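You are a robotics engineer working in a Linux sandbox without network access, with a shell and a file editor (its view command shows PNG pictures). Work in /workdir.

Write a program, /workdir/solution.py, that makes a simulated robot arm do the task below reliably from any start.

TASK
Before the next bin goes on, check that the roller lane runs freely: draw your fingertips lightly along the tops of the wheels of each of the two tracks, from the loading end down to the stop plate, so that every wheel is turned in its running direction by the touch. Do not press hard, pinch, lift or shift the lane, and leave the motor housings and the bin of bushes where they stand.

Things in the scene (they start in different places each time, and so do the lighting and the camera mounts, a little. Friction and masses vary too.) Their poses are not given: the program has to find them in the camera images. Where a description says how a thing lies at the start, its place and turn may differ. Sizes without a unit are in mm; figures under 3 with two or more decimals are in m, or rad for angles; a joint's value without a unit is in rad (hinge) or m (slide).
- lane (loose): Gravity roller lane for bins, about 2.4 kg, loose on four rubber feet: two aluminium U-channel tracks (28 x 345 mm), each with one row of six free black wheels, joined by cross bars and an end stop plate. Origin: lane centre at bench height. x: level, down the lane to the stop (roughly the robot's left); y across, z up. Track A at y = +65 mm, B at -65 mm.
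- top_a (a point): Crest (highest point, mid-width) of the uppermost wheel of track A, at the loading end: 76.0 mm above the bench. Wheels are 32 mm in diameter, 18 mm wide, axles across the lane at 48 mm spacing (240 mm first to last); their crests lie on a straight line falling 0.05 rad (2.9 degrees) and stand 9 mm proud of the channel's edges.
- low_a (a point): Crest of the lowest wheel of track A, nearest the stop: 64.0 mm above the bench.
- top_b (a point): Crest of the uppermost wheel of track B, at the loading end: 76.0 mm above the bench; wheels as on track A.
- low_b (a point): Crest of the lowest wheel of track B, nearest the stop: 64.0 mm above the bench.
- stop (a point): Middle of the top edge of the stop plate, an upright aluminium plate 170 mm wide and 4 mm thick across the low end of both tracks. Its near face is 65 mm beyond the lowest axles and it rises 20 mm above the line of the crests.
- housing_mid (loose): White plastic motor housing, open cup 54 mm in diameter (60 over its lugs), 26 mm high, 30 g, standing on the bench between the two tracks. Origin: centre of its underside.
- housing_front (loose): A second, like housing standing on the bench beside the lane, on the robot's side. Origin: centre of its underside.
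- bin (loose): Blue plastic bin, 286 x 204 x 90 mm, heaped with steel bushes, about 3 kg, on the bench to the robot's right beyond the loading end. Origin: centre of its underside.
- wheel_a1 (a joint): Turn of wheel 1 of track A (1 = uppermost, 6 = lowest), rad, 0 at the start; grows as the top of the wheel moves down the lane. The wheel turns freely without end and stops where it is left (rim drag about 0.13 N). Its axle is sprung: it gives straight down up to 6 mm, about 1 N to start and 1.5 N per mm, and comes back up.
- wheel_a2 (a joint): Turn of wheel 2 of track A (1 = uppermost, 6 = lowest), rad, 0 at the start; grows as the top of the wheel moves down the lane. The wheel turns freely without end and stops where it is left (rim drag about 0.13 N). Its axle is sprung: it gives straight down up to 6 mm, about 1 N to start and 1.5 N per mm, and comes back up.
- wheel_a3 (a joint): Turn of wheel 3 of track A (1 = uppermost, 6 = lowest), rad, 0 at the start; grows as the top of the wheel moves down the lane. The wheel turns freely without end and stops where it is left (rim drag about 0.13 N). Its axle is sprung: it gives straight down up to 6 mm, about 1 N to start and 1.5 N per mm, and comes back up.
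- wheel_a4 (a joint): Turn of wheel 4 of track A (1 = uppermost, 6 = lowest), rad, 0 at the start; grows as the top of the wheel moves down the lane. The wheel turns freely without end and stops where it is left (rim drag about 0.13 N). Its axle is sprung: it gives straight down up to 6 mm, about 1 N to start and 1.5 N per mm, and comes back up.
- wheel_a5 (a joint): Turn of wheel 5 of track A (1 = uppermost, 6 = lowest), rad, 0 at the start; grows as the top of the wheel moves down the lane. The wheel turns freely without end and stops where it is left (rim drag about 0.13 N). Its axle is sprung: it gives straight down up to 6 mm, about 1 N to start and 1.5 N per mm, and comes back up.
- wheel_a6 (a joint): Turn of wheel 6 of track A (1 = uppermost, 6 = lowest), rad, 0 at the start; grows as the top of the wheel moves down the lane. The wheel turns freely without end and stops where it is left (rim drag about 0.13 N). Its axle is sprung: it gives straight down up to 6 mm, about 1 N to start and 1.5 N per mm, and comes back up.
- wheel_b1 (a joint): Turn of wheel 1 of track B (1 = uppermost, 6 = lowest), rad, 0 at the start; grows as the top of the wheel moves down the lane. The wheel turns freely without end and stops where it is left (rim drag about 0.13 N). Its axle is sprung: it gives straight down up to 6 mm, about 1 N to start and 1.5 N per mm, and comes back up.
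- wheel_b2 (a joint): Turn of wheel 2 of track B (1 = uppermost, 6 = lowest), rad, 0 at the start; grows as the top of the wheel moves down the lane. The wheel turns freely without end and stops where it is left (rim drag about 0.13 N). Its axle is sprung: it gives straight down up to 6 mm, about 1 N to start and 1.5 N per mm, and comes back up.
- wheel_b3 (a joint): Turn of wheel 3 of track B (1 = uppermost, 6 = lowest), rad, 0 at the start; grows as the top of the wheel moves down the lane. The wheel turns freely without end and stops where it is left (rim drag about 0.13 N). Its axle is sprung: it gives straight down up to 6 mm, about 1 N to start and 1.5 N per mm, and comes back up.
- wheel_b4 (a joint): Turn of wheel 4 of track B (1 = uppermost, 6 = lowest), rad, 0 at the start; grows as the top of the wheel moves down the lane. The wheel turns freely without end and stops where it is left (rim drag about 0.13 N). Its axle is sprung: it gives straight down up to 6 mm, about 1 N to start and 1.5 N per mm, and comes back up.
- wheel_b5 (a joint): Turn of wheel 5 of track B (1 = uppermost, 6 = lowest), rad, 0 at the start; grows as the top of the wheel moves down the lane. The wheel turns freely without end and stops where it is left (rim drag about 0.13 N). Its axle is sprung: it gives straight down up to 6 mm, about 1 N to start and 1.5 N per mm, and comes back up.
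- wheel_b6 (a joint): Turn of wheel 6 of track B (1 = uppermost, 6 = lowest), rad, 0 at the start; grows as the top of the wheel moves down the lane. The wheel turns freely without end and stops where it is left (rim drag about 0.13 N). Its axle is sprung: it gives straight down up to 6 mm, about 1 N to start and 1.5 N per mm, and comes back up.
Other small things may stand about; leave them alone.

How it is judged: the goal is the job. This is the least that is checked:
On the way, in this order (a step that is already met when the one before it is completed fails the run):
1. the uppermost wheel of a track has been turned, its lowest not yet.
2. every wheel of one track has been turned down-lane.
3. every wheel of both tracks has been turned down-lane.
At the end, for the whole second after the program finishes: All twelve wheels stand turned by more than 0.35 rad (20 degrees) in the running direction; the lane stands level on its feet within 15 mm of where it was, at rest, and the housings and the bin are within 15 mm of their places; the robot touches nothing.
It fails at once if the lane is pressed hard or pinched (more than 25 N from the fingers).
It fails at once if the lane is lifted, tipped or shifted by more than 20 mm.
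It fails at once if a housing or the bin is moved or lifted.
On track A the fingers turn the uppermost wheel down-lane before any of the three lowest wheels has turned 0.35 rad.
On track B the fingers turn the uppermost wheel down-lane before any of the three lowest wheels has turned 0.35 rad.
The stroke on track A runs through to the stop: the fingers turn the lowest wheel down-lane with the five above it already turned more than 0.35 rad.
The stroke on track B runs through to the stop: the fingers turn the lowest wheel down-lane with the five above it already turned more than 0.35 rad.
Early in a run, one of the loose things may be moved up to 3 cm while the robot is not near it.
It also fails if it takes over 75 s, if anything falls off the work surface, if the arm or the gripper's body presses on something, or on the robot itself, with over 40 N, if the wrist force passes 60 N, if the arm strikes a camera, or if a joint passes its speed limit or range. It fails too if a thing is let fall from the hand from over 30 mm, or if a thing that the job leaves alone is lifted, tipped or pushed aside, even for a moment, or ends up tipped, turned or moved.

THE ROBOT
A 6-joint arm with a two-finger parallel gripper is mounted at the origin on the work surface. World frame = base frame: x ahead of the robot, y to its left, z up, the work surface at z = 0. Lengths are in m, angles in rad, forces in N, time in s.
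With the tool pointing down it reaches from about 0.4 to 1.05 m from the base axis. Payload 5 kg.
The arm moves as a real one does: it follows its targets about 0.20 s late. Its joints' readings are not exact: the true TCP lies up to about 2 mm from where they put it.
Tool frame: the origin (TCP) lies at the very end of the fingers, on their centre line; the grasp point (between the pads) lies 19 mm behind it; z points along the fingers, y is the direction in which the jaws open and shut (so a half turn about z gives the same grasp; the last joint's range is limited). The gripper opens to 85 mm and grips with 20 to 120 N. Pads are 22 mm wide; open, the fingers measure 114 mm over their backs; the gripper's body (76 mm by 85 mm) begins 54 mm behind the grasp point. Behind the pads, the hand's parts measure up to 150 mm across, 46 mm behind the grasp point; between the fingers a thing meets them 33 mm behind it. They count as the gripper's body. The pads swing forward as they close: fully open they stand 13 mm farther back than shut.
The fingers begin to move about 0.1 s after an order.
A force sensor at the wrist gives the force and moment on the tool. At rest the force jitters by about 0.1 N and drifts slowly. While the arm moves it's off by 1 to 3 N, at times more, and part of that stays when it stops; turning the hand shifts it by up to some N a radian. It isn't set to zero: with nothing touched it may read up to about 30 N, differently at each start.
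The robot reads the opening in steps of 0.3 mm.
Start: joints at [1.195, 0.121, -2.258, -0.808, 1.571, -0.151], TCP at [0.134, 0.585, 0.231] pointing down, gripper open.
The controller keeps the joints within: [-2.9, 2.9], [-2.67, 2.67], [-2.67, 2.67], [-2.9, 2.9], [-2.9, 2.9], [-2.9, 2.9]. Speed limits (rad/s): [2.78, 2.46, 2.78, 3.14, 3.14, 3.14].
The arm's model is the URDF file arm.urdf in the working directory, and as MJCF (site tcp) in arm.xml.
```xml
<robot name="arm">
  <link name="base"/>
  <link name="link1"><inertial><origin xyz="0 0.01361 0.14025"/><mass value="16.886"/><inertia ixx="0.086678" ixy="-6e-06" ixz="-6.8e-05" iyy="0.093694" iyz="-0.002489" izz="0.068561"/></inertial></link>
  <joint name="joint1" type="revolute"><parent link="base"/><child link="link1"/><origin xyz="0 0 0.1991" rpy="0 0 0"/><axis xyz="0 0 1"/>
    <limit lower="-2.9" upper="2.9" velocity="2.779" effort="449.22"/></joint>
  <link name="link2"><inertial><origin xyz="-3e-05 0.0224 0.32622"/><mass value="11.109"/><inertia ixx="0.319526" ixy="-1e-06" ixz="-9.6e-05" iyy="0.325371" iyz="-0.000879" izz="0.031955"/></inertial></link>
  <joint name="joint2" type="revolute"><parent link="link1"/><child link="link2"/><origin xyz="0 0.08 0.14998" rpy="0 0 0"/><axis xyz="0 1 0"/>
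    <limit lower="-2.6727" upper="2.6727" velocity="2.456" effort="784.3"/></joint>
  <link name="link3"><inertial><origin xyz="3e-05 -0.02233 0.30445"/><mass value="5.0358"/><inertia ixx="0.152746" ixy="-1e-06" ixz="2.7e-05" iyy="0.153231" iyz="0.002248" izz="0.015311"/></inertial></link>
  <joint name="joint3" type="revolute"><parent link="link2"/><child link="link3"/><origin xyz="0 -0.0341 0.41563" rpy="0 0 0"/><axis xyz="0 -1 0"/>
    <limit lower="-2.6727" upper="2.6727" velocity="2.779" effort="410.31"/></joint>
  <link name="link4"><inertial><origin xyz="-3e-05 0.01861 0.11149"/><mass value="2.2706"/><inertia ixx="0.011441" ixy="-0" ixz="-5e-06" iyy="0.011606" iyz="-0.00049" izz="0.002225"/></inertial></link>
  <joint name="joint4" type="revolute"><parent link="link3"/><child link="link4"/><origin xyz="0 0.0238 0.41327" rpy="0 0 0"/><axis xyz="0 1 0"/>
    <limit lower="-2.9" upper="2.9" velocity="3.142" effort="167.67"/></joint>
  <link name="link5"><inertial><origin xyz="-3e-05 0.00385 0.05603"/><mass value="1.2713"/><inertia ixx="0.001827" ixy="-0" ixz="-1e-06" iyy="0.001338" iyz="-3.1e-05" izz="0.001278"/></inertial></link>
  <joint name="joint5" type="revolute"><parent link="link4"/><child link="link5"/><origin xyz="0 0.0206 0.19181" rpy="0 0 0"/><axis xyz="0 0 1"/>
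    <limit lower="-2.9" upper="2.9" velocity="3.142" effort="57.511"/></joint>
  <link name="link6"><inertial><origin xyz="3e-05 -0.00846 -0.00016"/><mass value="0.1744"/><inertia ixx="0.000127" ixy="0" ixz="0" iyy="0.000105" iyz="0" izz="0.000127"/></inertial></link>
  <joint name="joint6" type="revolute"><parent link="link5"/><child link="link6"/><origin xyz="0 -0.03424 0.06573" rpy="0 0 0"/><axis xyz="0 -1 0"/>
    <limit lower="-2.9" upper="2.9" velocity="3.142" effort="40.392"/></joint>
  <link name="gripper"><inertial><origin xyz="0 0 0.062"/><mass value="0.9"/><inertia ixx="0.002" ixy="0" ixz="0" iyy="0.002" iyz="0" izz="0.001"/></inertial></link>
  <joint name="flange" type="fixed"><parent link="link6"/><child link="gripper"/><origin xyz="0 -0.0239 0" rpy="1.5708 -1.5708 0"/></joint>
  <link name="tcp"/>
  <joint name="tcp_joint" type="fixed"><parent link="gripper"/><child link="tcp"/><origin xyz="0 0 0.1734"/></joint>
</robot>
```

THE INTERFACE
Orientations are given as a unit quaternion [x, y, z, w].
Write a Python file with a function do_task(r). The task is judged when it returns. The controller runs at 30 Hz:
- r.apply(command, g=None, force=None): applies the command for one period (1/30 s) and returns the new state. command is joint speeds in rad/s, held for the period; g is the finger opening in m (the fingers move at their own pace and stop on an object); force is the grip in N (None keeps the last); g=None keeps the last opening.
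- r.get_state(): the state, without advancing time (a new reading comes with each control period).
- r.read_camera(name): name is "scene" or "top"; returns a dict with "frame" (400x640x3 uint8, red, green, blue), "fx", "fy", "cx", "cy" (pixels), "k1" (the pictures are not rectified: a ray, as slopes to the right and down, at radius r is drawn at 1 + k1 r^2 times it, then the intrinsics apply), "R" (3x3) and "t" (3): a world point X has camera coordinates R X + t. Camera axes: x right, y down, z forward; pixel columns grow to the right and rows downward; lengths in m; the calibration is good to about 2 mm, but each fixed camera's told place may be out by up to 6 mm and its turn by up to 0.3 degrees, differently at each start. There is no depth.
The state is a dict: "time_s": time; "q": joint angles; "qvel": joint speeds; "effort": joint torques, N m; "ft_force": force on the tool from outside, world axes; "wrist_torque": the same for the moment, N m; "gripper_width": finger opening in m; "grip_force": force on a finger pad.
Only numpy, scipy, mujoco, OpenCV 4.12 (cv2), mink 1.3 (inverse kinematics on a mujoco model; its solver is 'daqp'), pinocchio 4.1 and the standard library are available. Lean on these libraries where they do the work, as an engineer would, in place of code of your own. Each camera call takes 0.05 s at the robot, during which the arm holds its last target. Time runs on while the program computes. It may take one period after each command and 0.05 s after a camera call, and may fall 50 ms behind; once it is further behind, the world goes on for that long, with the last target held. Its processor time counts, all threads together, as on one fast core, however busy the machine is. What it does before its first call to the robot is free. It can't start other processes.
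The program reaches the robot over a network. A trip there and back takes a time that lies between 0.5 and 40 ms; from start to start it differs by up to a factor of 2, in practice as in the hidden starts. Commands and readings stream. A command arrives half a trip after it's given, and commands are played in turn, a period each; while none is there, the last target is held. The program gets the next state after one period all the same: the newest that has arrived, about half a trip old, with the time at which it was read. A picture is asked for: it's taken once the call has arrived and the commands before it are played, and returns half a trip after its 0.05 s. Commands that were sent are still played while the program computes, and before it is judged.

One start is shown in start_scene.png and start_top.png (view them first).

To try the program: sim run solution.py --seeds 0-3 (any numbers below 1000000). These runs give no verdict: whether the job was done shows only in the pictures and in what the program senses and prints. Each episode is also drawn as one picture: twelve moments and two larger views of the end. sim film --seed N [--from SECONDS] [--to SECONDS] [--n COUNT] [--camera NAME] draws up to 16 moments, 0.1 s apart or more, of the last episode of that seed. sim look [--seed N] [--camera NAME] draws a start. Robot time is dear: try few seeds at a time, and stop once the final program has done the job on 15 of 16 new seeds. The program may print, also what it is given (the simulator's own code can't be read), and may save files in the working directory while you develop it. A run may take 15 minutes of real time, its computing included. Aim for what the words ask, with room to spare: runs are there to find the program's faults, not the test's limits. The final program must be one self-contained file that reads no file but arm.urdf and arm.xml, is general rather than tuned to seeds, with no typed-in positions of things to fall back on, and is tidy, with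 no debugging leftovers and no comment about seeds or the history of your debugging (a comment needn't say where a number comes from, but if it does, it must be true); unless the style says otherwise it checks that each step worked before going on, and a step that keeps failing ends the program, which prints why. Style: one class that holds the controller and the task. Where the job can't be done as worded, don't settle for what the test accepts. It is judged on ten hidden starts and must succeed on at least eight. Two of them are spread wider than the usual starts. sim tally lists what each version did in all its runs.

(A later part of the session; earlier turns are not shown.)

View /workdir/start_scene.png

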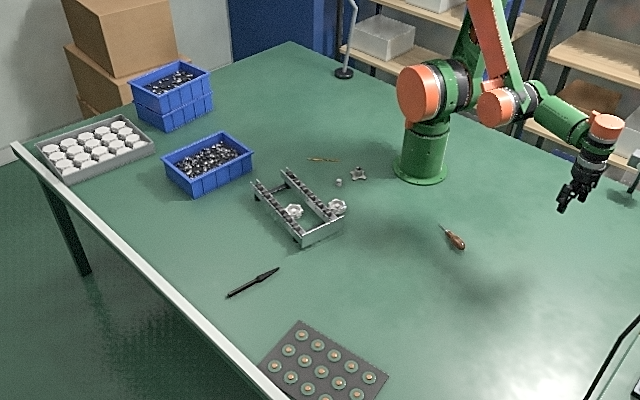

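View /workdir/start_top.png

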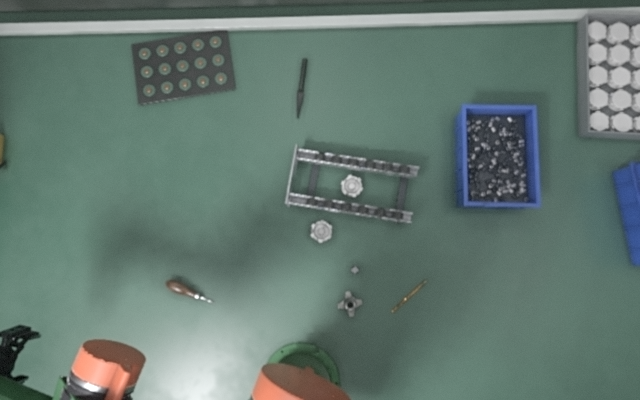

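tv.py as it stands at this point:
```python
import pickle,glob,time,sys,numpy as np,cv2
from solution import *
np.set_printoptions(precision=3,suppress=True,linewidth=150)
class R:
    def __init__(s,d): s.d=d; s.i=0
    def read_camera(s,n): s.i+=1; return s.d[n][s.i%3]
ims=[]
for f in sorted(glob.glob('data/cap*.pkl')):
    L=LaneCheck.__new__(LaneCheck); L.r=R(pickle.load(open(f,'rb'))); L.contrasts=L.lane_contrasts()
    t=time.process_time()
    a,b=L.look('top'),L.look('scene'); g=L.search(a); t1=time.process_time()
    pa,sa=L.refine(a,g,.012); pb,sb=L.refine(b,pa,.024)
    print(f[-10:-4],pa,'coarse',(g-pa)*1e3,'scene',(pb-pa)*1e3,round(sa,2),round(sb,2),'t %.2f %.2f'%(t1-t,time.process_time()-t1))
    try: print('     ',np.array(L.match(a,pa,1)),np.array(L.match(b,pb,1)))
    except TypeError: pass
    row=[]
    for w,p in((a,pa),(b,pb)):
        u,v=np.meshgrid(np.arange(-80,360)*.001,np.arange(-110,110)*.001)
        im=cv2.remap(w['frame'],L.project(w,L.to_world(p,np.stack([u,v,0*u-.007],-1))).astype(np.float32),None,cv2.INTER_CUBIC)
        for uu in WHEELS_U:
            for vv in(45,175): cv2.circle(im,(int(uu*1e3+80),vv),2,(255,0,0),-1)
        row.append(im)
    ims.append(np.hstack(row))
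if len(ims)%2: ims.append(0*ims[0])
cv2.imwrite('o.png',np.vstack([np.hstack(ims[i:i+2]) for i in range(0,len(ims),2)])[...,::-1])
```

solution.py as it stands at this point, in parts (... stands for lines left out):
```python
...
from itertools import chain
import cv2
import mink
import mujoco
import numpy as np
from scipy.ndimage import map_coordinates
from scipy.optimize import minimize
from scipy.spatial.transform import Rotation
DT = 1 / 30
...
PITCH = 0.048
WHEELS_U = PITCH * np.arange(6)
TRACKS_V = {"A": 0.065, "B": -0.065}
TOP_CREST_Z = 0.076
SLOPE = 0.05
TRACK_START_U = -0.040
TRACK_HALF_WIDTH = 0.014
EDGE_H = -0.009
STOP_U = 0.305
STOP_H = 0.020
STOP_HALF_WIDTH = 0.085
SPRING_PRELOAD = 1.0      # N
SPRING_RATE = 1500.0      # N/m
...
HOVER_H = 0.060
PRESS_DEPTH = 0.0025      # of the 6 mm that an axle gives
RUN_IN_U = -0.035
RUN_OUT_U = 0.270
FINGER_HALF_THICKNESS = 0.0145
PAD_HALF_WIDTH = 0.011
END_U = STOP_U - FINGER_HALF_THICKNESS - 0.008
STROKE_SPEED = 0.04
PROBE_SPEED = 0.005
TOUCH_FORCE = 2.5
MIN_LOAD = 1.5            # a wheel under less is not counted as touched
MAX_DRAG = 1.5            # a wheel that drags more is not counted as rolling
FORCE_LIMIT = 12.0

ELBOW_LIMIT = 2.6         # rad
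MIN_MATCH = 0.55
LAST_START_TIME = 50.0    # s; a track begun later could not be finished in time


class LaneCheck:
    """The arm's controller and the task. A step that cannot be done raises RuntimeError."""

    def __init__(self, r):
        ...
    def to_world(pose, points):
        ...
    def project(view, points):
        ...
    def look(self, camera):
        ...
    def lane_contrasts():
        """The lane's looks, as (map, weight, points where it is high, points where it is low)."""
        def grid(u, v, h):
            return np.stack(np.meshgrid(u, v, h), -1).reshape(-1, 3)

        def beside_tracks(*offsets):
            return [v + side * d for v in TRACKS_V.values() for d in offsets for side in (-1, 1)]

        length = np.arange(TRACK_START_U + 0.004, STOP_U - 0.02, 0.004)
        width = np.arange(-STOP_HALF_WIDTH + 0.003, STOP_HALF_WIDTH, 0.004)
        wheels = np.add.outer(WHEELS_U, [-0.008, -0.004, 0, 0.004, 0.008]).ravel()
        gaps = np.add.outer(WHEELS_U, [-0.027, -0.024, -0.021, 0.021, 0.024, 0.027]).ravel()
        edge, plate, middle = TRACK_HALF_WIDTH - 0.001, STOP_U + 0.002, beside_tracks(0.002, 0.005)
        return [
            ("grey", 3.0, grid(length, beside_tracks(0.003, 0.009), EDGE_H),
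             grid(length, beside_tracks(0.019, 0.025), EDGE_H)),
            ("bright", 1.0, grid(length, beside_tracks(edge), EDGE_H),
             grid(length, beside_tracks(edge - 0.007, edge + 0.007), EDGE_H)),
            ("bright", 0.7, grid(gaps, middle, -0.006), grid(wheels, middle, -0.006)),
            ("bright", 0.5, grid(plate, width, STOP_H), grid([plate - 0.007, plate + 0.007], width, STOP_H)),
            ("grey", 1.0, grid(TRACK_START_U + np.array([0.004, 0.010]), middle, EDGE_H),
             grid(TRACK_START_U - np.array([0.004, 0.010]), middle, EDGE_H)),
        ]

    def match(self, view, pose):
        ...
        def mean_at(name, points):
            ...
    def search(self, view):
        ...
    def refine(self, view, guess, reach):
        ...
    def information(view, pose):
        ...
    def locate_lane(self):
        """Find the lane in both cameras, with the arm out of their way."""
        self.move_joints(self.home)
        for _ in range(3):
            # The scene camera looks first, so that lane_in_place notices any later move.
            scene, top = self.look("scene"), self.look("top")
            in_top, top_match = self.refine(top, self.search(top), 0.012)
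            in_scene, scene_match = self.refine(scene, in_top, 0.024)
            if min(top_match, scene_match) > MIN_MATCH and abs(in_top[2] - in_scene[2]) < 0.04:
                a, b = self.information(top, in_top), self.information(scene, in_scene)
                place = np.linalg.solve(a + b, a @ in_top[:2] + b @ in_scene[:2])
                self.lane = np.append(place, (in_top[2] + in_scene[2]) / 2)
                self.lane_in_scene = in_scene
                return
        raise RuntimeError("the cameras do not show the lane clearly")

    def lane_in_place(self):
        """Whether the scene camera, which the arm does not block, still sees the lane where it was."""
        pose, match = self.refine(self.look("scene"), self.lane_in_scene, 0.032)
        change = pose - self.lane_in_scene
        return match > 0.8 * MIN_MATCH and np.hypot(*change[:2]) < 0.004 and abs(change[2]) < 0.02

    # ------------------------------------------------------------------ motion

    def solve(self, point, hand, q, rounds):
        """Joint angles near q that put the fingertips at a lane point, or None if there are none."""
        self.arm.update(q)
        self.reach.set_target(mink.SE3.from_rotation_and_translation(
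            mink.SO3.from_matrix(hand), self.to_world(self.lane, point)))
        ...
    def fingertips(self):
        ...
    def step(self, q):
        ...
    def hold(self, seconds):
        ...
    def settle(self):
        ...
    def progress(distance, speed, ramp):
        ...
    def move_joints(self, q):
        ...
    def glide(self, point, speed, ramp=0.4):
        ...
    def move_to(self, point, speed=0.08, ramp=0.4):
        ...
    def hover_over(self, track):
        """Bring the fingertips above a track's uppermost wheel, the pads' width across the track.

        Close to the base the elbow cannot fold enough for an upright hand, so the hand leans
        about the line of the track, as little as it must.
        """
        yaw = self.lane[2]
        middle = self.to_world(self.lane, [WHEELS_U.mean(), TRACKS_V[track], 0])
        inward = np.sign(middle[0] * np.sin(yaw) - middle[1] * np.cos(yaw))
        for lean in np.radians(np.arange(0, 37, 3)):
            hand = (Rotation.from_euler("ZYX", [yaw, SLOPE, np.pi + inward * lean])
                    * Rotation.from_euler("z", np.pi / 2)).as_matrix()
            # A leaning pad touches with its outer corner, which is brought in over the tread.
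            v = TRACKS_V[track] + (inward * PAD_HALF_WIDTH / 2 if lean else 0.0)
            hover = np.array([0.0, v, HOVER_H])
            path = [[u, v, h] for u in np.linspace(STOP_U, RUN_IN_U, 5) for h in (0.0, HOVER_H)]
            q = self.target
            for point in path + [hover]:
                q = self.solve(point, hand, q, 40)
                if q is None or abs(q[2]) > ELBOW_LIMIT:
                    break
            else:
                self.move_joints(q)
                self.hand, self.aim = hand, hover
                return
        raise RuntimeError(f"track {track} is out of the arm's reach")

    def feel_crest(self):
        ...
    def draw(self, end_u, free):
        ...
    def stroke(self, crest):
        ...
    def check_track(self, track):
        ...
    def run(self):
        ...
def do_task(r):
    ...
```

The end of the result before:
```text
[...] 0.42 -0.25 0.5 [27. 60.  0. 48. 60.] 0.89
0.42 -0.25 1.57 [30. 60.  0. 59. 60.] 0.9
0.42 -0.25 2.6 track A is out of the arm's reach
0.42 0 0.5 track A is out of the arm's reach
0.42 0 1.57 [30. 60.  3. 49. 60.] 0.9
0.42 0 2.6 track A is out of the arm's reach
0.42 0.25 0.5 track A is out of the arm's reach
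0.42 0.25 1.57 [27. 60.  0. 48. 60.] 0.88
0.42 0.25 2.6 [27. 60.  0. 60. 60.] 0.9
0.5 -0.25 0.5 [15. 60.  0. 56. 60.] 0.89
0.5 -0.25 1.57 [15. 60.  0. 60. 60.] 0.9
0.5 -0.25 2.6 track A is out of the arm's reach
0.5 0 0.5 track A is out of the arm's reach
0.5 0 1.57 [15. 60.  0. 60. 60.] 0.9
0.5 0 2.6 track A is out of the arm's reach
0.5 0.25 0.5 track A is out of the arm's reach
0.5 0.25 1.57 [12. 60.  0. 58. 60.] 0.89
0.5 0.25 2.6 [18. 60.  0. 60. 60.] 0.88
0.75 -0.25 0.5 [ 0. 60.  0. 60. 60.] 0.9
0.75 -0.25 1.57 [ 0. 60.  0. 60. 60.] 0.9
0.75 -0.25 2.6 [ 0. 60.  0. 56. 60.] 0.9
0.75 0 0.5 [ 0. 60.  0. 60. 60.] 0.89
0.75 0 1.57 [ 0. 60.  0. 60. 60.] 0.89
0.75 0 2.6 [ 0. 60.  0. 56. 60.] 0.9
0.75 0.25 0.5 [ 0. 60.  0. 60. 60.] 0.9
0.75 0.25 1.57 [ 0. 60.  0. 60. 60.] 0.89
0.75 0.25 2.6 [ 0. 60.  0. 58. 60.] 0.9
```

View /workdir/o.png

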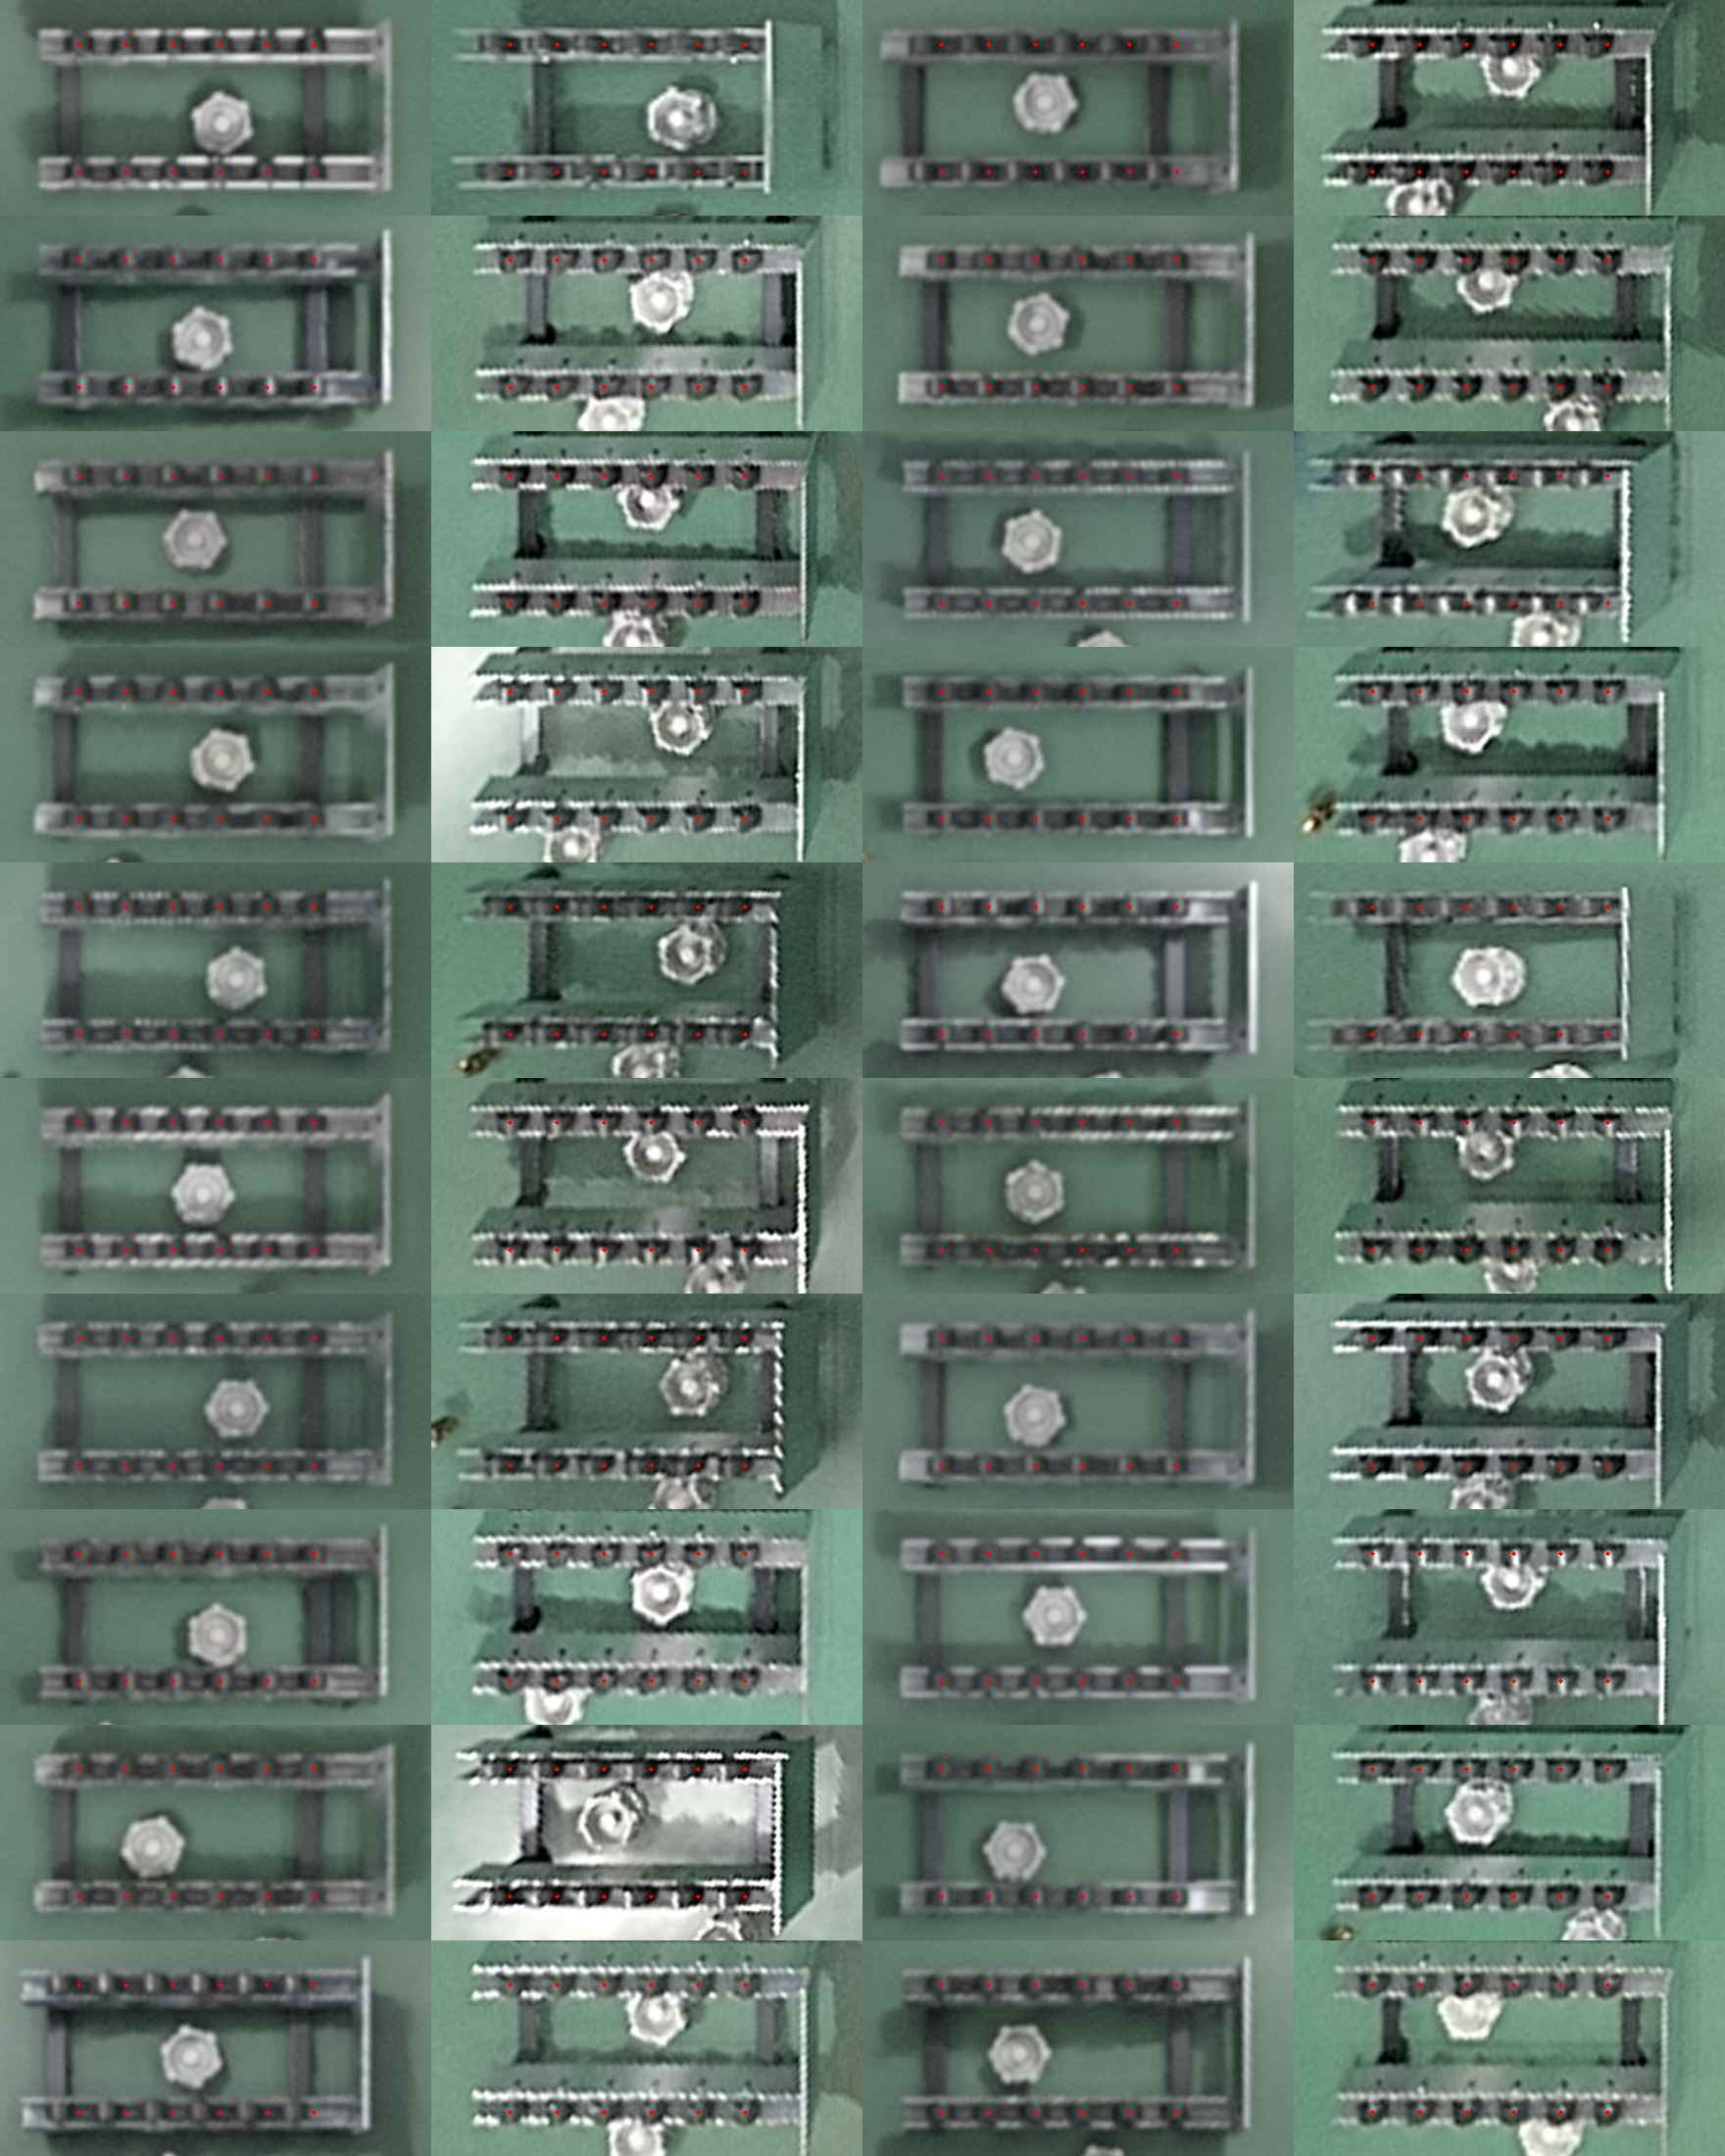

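```bash
cd /workdir; python3 - <<'E'
s=open('solution.py').read()
a=s.index("        wheels = np.add.outer"); b=s.index("    def match")
s=s[:a]+'''        edge, plate, middle = TRACK_HALF_WIDTH - 0.001, STOP_U + 0.002, beside_tracks(0.003, 0.009)
        near_end = np.array([0.002, 0.005, 0.008])
        return [
            # the grey channels and their loading ends
            ("grey", 3.0, grid(length, middle, EDGE_H), grid(length, beside_tracks(0.019, 0.025), EDGE_H)),
            ("grey", 2.0, grid(TRACK_START_U + near_end, middle, EDGE_H),
             grid(TRACK_START_U - near_end, middle, EDGE_H)),
            # the channels' bright edges
            ("bright", 1.0, grid(length, beside_tracks(edge), EDGE_H),
             grid(length, beside_tracks(edge - 0.007, edge + 0.007), EDGE_H)),
            # the top edge of the stop plate
            ("bright", 0.5, grid(plate, width, STOP_H), grid([plate - 0.007, plate + 0.007], width, STOP_H)),
            ("grey", 1.0, grid(plate, width, STOP_H), grid(plate + 0.008, width, STOP_H)),
        ]

'''+s[b:]
open('solution.py','w').write(s)
E
sed -i 's/pa,.024/pa,.032/' tv.py; python3 tv.py
```

View /workdir/o.png

```text
114206 [ 0.536 -0.139  0.763] coarse [3.933 3.057 4.99 ] scene [-14.696   0.012   7.794] 1.25 1.08 t 0.25 0.29
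1a0fa3 [0.5   0.108 1.552] coarse [-0.108  7.912 18.659] scene [ 9.711 16.477 -1.858] 1.06 1.33 t 0.20 0.32
1f66d3 [0.644 0.038 1.673] coarse [0.137 5.56  2.086] scene [-2.522  8.955  4.674] 1.11 1.03 t 0.24 0.30
277eed [0.472 0.126 1.845] coarse [-0.063  6.066  5.544] scene [ 6.704  0.876 -4.131] 1.14 1.04 t 0.25 0.47
322c0d [0.556 0.18  1.711] coarse [-0.493  4.252 -0.691] scene [ 3.22   4.108 -5.213] 0.93 1.23 t 0.26 0.44
327007 [ 0.481 -0.116  1.282] coarse [3.091 4.16  9.284] scene [15.888 -4.942  1.131] 1.05 0.95 t 0.19 0.36
41a599 [0.579 0.173 1.614] coarse [ 1.344  7.345 27.04 ] scene [ 6.239  1.308 -3.044] 0.96 1.01 t 0.18 0.42
56e1d0 [0.496 0.019 1.609] coarse [ 0.039  4.809 -2.908] scene [ 0.606 -4.935 12.265] 1.18 0.98 t 0.24 0.40
6354d6 [ 0.58  -0.047  1.257] coarse [-0.311  2.903 -0.492] scene [ 5.003  8.618 -6.915] 0.96 0.97 t 0.18 0.26
7663fe [ 0.573 -0.052  0.836] coarse [2.725 3.76  1.375] scene [-3.379  5.615 -3.105] 1.04 1.04 t 0.18 0.29
80b1cb [0.599 0.065 1.748] coarse [ 0.599  3.105 -2.379] scene [-0.686  0.918  8.386] 1.13 1.28 t 0.26 0.34
85bdc2 [0.49  0.142 1.802] coarse [-2.331  6.086 13.626] scene [12.808 -3.055  0.913] 1.15 1.25 t 0.26 0.43
87209e [0.531 0.011 1.257] coarse [ 1.103  5.074 -0.483] scene [10.286  0.877 -3.174] 0.97 0.97 t 0.18 0.26
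87e017 [0.616 0.071 1.498] coarse [-0.416  4.816  3.146] scene [-6.576 -3.331 -3.095] 0.91 1.27 t 0.21 0.31
88021a [ 0.603 -0.016  1.958] coarse [ 0.918 -0.251 -3.702] scene [-4.616  6.972  1.772] 1.1 0.98 t 0.24 0.35
8895a1 [0.53  0.089 1.592] coarse [-1.584  7.459 14.108] scene [4.764 9.349 0.694] 1.01 1.08 t 0.20 0.28
a66d4b [0.54  0.126 1.258] coarse [ 4.382  6.487 -1.321] scene [ 4.983 -3.641 -1.661] 0.98 1.19 t 0.20 0.38
b18ca0 [0.575 0.007 1.535] coarse [1.481 4.99  0.907] scene [-4.755 -0.935 -3.212] 1.03 0.98 t 0.23 0.34
b1cc3b [ 0.578 -0.019  1.89 ] coarse [-1.773  2.644 -4.745] scene [ 8.096  2.31  -0.729] 0.92 0.94 t 0.18 0.27
bd71f8 [ 0.557 -0.028  1.826] coarse [-1.036  3.682 23.893] scene [ 3.452  3.616 -2.638] 1.13 0.83 t 0.18 0.29
```

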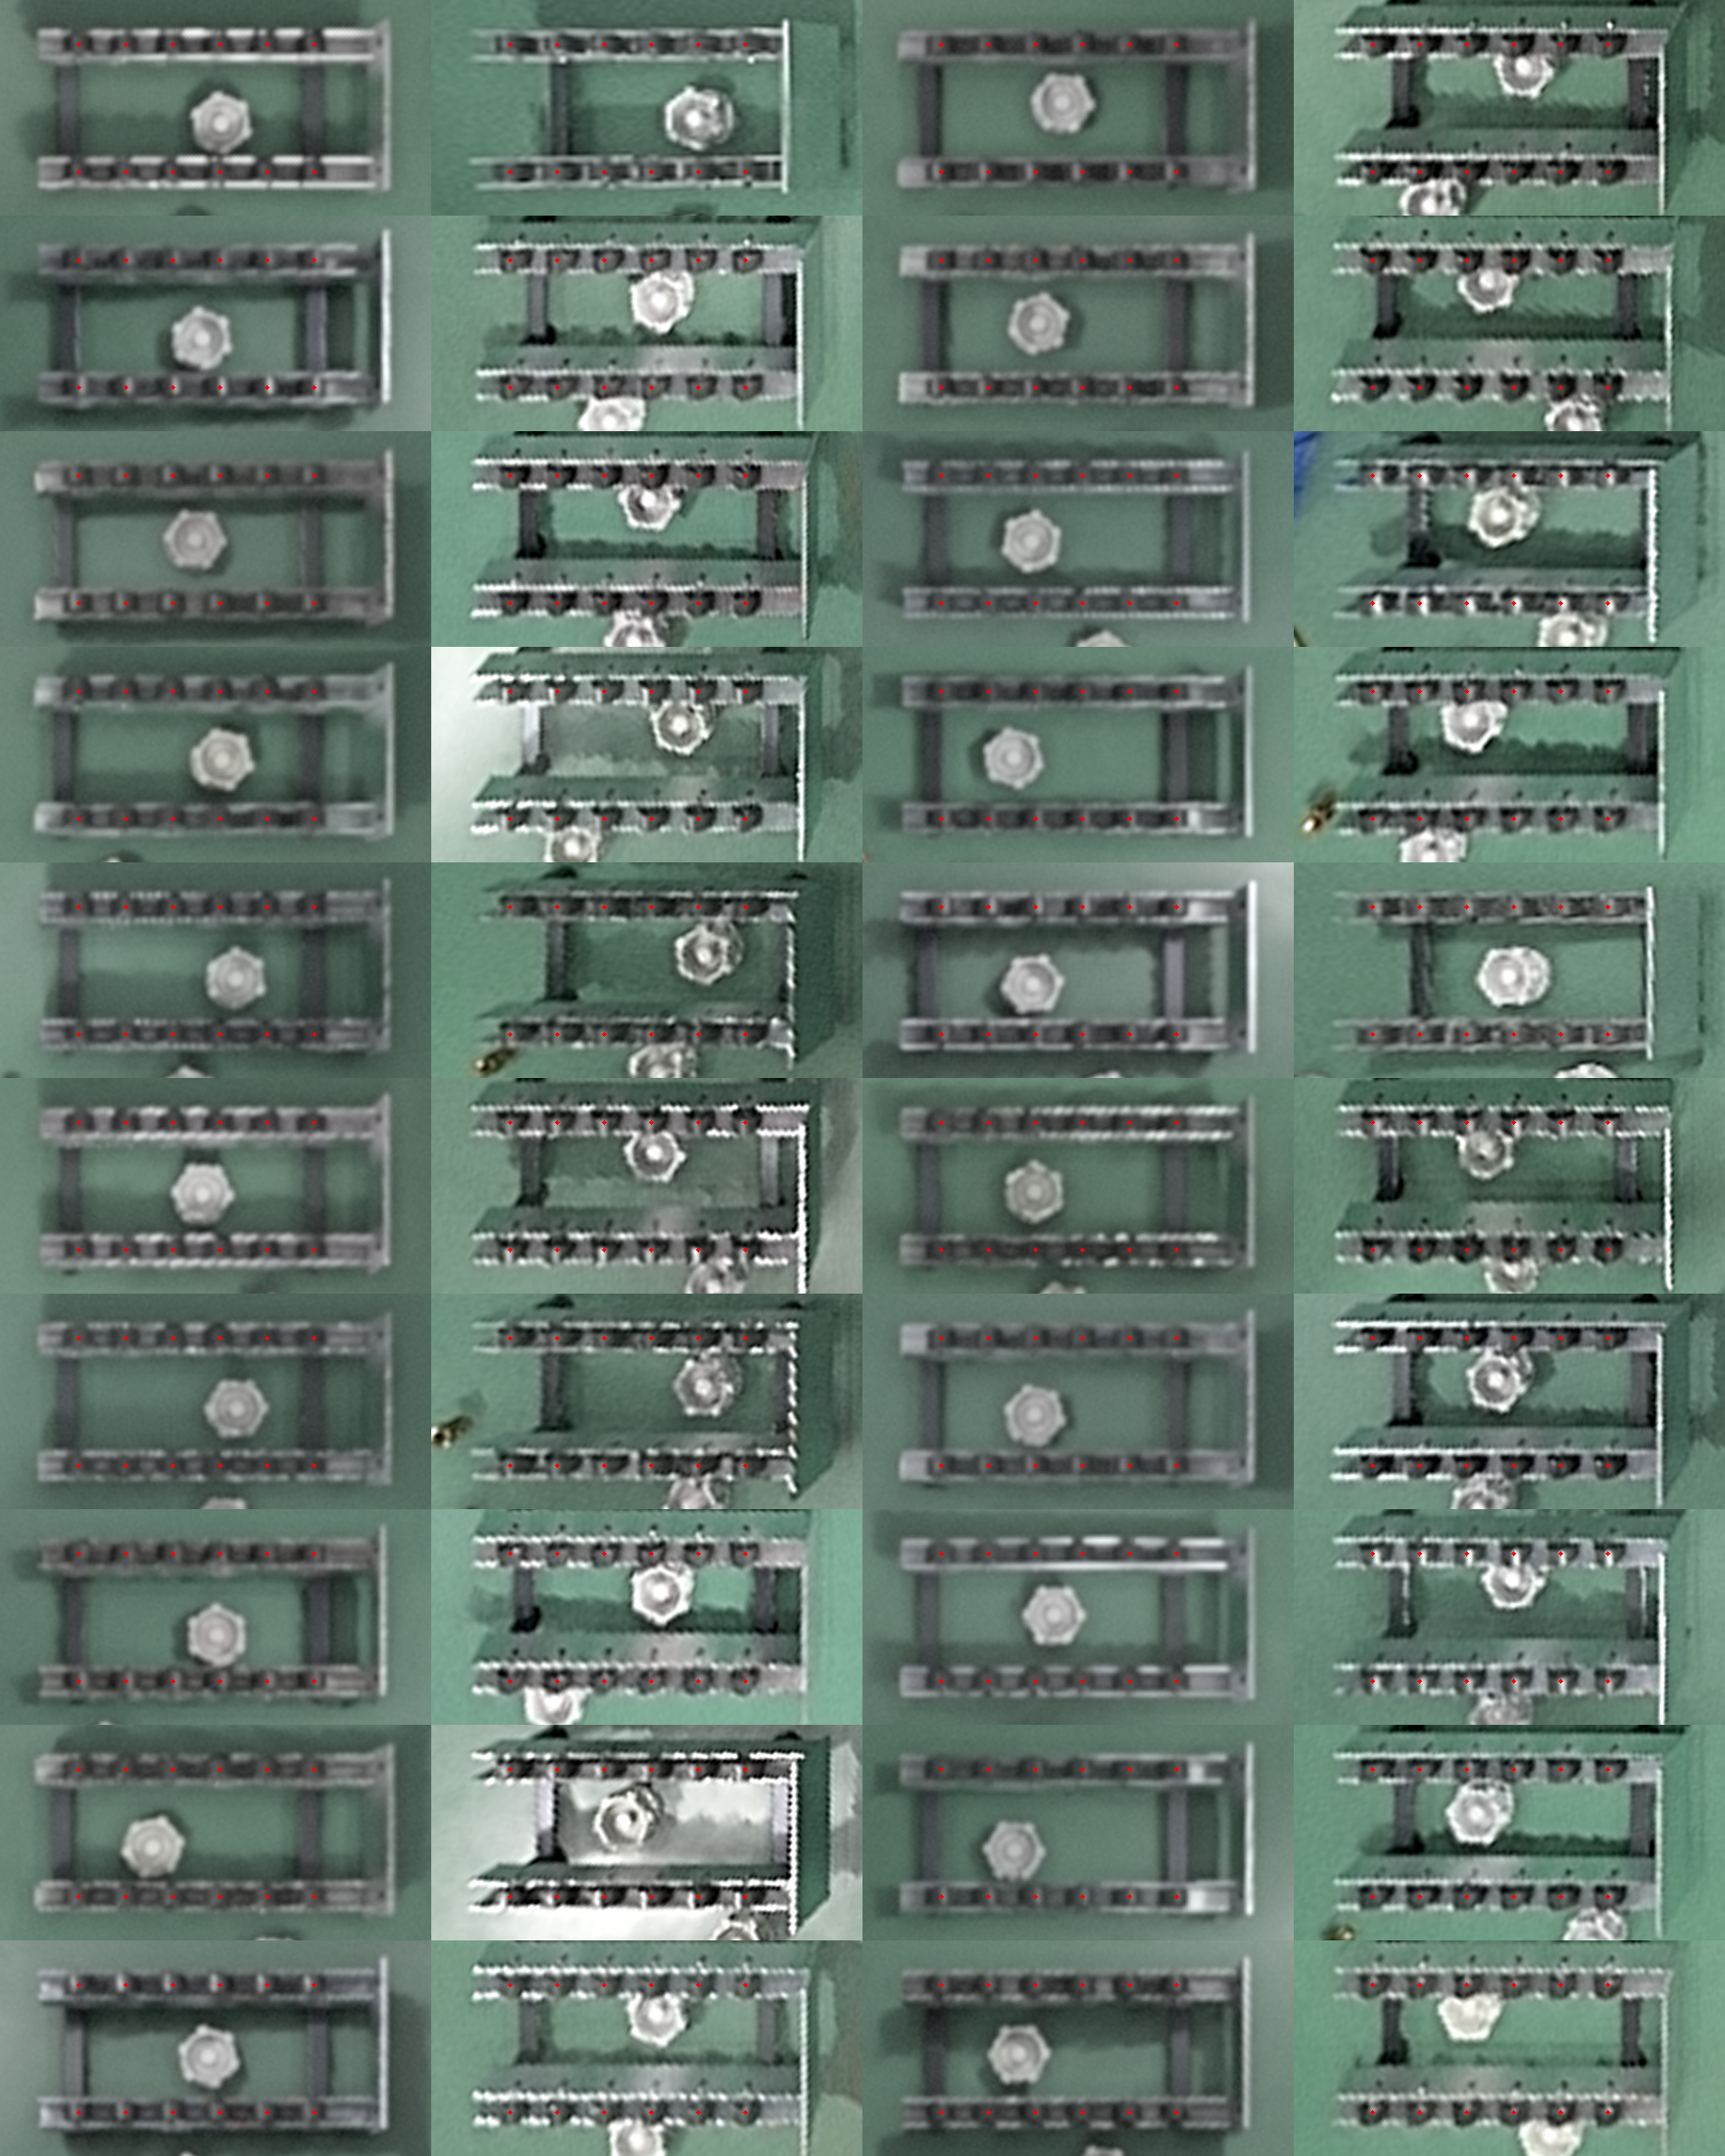

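```bash
cd /workdir; python3 - <<'E'
s=open('solution.py').read()
a=s.index('        """Whether the scene camera'); b=s.index("    # ------------------------------------------------------------------ motion")
s=s[:a]+'''        """Whether the scene camera, which sees past the arm, finds no clearly better place for the lane."""
        view = self.look("scene")
        _, best = self.refine(view, self.lane_in_scene, 0.032)
        return self.match(view, self.lane_in_scene) > max(best - 0.12, 0.8 * MIN_MATCH)

'''+s[b:]
s=s.replace("self.refine(scene, in_top, 0.024)","self.refine(scene, in_top, 0.028)").replace("self.search(top), 0.012","self.search(top), 0.016")
s=s.replace("PAD_HALF_WIDTH / 2 if lean","PAD_HALF_WIDTH / 3 if lean").replace("MIN_MATCH = 0.55","MIN_MATCH = 0.5 ").replace("MIN_MATCH = 0.5 \n","MIN_MATCH = 0.5           # a clear view of the lane scores about 1\n")
open('solution.py','w').write(s)
w=open('wrap.txt').read()
w=w.replace("round(o[1],2),","round(o[1],2),'at guess',round(self.match(v,g),2),")
w+='''
_dr=LaneCheck.draw
def _d(self,e,f):
    o=_dr(self,e,f)
    if e!=RUN_OUT_U: print('  shift %.1f crest %.1f lean %.0f endforce'%((e-END_U)*1e3,(self.aim[2]+PRESS_DEPTH)*1e3,np.degrees(np.arcsin(abs(self.hand[2,0])))), None if o is None else o[-4:,1:].mean(0).round(1))
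    return o
LaneCheck.draw=_d
'''
open('wrap.txt','w').write(w)
E
cat > tr2.py <<'E'
from solution import *
class R:
    def get_state(s): return dict(q=np.array([1.195,0.121,-2.258,-0.808,1.571,-0.151]),time_s=0)
    def apply(s,c,**k): return s.get_state()
g=np.random.default_rng(0); res=[]
for i in range(400):
    L=LaneCheck(R()); L.lane=np.array([g.uniform(.44,.7),g.uniform(-.22,.25),g.uniform(.55,2.4)])
    rm=min(np.hypot(*L.to_world(L.lane,[u,v,0])[:2]) for u in WHEELS_U for v in(.065,-.065))
    try: L.hover_over('A'); l=np.degrees(np.arcsin(abs(L.hand[2,0]))); L.hover_over('B')
    except RuntimeError: l=99
    res.append((rm,l))
res=np.array(res)
for lo,hi in((.3,.36),(.36,.38),(.38,.4),(.4,.42),(.42,.45),(.45,1)):
    l=res[(res[:,0]>lo)&(res[:,0]<=hi),1]; print(lo,hi,len(l),(l==99).sum(),np.median(l).round(),l[l<99].max(initial=0).round())
E
python3 tr2.py; cat solution.py wrap.txt > dev.py; (cat dev.py; echo "ELBOW_LIMIT=2.33") > dev_lean.py; sim run dev_lean.py --seeds 5
```

```text
0.3 0.36 27 13 36.0 36.0
0.36 0.38 16 4 31.0 33.0
0.38 0.4 23 1 24.0 33.0
0.4 0.42 24 1 21.0 36.0
0.42 0.45 37 2 18.0 36.0
0.45 1 273 0 0.0 33.0
seed 5: ran (45.56 s, 1.12 s of it while the program computed)
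  peaks (forces smoothed over 0.04 s; joint_speed as a share of its limit): {'wrist_N': 6.07, 'joint_speed': 0.32}
  printed:
      fit 0.016 [0.496  0.0192 1.6088] 1.18 at guess 0.86 t 0.8
      fit 0.028 [0.4966 0.0143 1.6209] 0.98 at guess 0.64 t 0.8
      fit 0.032 [0.4966 0.0143 1.6229] 0.95 at guess 0.95 t 4.1
      shift 0.7 crest 3.3 lean 33 endforce [0.  0.3]
    Track A: load [4.3 4.4 4.1 4.5 3.9 4.2] N, drag [-0.   0.1  0.1  0.2  0.2  0.1] N
      fit 0.032 [0.4963 0.0148 1.614 ] 0.91 at guess 0.9 t 23.5
      shift 0.4 crest 0.3 lean 9 endforce [0.  0.3]
    Track B: load [4.6 4.3 3.9 4.6 4.2 4.1] N, drag [0.  0.4 0.2 0.2 0.3 0.5] N
      fit 0.032 [0.4965 0.0143 1.6211] 0.98 at guess 0.98 t 43.2
    Done: all twelve wheels rolled freely.
    56e1d0
seed 5 drawn, picture: /workdir/pics/film_25_5.png
1 run
```

```bash
cd /workdir; python3 - <<'E'
s=open('solution.py').read()
s=s.replace('''        about the line of the track, as little as it must.
''','''        about the line of the track, as little as it must, and at need along it as well.
''')
s=s.replace('''        for lean in np.radians(np.arange(0, 37, 3)):
            hand = (Rotation.from_euler("ZYX", [yaw, SLOPE, np.pi + inward * lean])''','''        outbound = np.sign(middle[0] * np.cos(yaw) + middle[1] * np.sin(yaw))
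        for lean, tilt in HAND_LEANS:
            hand = (Rotation.from_euler("ZYX", [yaw, SLOPE + outbound * tilt, np.pi + inward * lean])''')
s=s.replace('''ELBOW_LIMIT = 2.6         # rad
''','''# Leans of the hand (across, along the track), in order of preference.
HAND_LEANS = np.radians([(lean, 0) for lean in range(0, 22, 3)] + [(lean, 12) for lean in range(0, 37, 3)])
ELBOW_LIMIT = 2.6         # rad
''')
open('solution.py','w').write(s)
E
python3 tr2.py; cat solution.py wrap.txt > dev.py; (cat dev.py; echo "ELBOW_LIMIT=2.42") > dev_lean.py; sim run dev_lean.py --seeds 0
```

```bash
cd /workdir; sim run dev.py --seeds 20-22
```

```text
0.3 0.36 27 7 32.0 35.0
0.36 0.38 16 3 26.0 32.0
0.38 0.4 23 0 23.0 29.0
0.4 0.42 24 0 18.0 27.0
0.42 0.45 37 0 15.0 30.0
0.45 1 273 0 0.0 21.0
seed 0: ran (46.05 s, 0.92 s of it while the program computed)
  peaks (forces smoothed over 0.04 s; joint_speed as a share of its limit): {'wrist_N': 5.86, 'joint_speed': 0.32}
  printed:
      fit 0.016 [ 0.5361 -0.1391  0.763 ] 1.25 at guess 1.0 t 0.8
      fit 0.028 [ 0.5214 -0.139   0.7707] 1.08 at guess 0.04 t 0.8
      fit 0.032 [ 0.5214 -0.1389  0.7694] 1.03 at guess 1.03 t 4.2
      shift -5.8 crest 1.5 lean 23 endforce [-0.1  0.2]
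    Track A: load [5.7 5.6 5.5 5.3 5.5 5.1] N, drag [-0.3 -0.5 -0.2 -0.6 -0.7 -0.2] N
      fit 0.032 [ 0.5214 -0.1389  0.7695] 1.07 at guess 1.07 t 23.8
      shift -3.5 crest -0.8 lean 3 endforce [-0.1  0.1]
    Track B: load [4.9 4.8 4.6 4.7 4.4 4.5] N, drag [ 0.4  0.1 -0.   0.2  0.3  0.3] N
      fit 0.032 [ 0.5214 -0.139   0.7707] 1.09 at guess 1.09 t 43.9
    Done: all twelve wheels rolled freely.
    114206
seed 0 drawn, picture: /workdir/pics/film_26_0.png
1 run
```

```text
seed 20: ran (45.22 s, 0.88 s of it while the program computed)
  peaks (forces smoothed over 0.04 s; joint_speed as a share of its limit): {'wrist_N': 6.66, 'joint_speed': 0.32}
  printed:
      fit 0.016 [ 0.5539 -0.0863  1.5755] 1.12 at guess 0.98 t 0.8
      fit 0.028 [ 0.555  -0.084   1.5688] 1.21 at guess 1.01 t 0.8
      fit 0.032 [ 0.5549 -0.084   1.5709] 1.02 at guess 1.02 t 4.1
      shift 2.0 crest -0.4 lean 0 endforce [-0.2  0. ]
    Track A: load [4.3 4.1 4.8 4.6 4.6 4.5] N, drag [0.3 0.1 0.4 0.4 0.2 0.3] N
      fit 0.032 [ 0.555  -0.084   1.5685] 1.04 at guess 1.04 t 23.1
      shift 2.3 crest -0.7 lean 0 endforce [-0.1  0.2]
    Track B: load [4.6 4.7 4.6 4.6 4.6 4.9] N, drag [0.1 0.2 0.  0.2 0.4 0.1] N
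      fit 0.032 [ 0.555  -0.084   1.5688] 1.2 at guess 1.2 t 43.0
    Done: all twelve wheels rolled freely.
    59688f
seed 21: ran (44.7 s, 0.8 s of it while the program computed)
  peaks (forces smoothed over 0.04 s; joint_speed as a share of its limit): {'wrist_N': 6.13, 'joint_speed': 0.32}
  printed:
      fit 0.016 [0.5344 0.02   1.4226] 1.03 at guess 0.7 t 0.8
      fit 0.028 [0.5294 0.0148 1.4274] 0.88 at guess 0.41 t 0.8
      fit 0.032 [0.5295 0.0147 1.4277] 0.86 at guess 0.86 t 3.9
      shift -7.6 crest -0.2 lean 9 endforce [-0.2  0.4]
    Track A: load [4.7 4.8 4.7 4.1 4.3 4.6] N, drag [0.3 0.4 0.1 0.  0.  0.1] N
      fit 0.032 [0.5295 0.0149 1.4285] 0.85 at guess 0.85 t 22.9
      shift -7.1 crest -1.2 lean 0 endforce [0.1 0.3]
    Track B: load [4.2 5.2 4.8 4.8 4.8 4.5] N, drag [0.2 0.2 0.  0.5 0.3 0.3] N
      fit 0.032 [0.5293 0.0149 1.4276] 0.88 at guess 0.88 t 42.5
    Done: all twelve wheels rolled freely.
    634c45
seed 22: ran (44.57 s, 0.76 s of it while the program computed)
  peaks (forces smoothed over 0.04 s; joint_speed as a share of its limit): {'wrist_N': 6.58, 'joint_speed': 0.32}
  printed:
      fit 0.016 [0.5261 0.0575 1.8471] 1.12 at guess 0.93 t 0.8
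      fit 0.028 [0.5206 0.0654 1.8481] 0.84 at guess 0.21 t 0.8
      fit 0.032 [0.5206 0.0653 1.8489] 0.84 at guess 0.84 t 3.8
      shift -3.1 crest -0.1 lean 9 endforce [-0.2  0.1]
    Track A: load [5.  5.  4.6 4.6 4.5 4.8] N, drag [ 0.2 -0.1  0.2  0.5  0.5  0.4] N
      fit 0.032 [0.5206 0.0653 1.8491] 0.74 at guess 0.74 t 22.8
      shift -2.9 crest -1.0 lean 0 endforce [-0.1  0.2]
    Track B: load [5.  5.1 5.1 4.6 4.9 4.8] N, drag [0.2 0.1 0.3 0.6 0.5 0.1] N
      fit 0.032 [0.5206 0.0654 1.848 ] 0.84 at guess 0.84 t 42.3
    Done: all twelve wheels rolled freely.
    76131e
seed 20 drawn, picture: /workdir/pics/film_29_20.png
seed 21 drawn, picture: /workdir/pics/film_29_21.png
seed 22 drawn, picture: /workdir/pics/film_29_22.png
3 run
```

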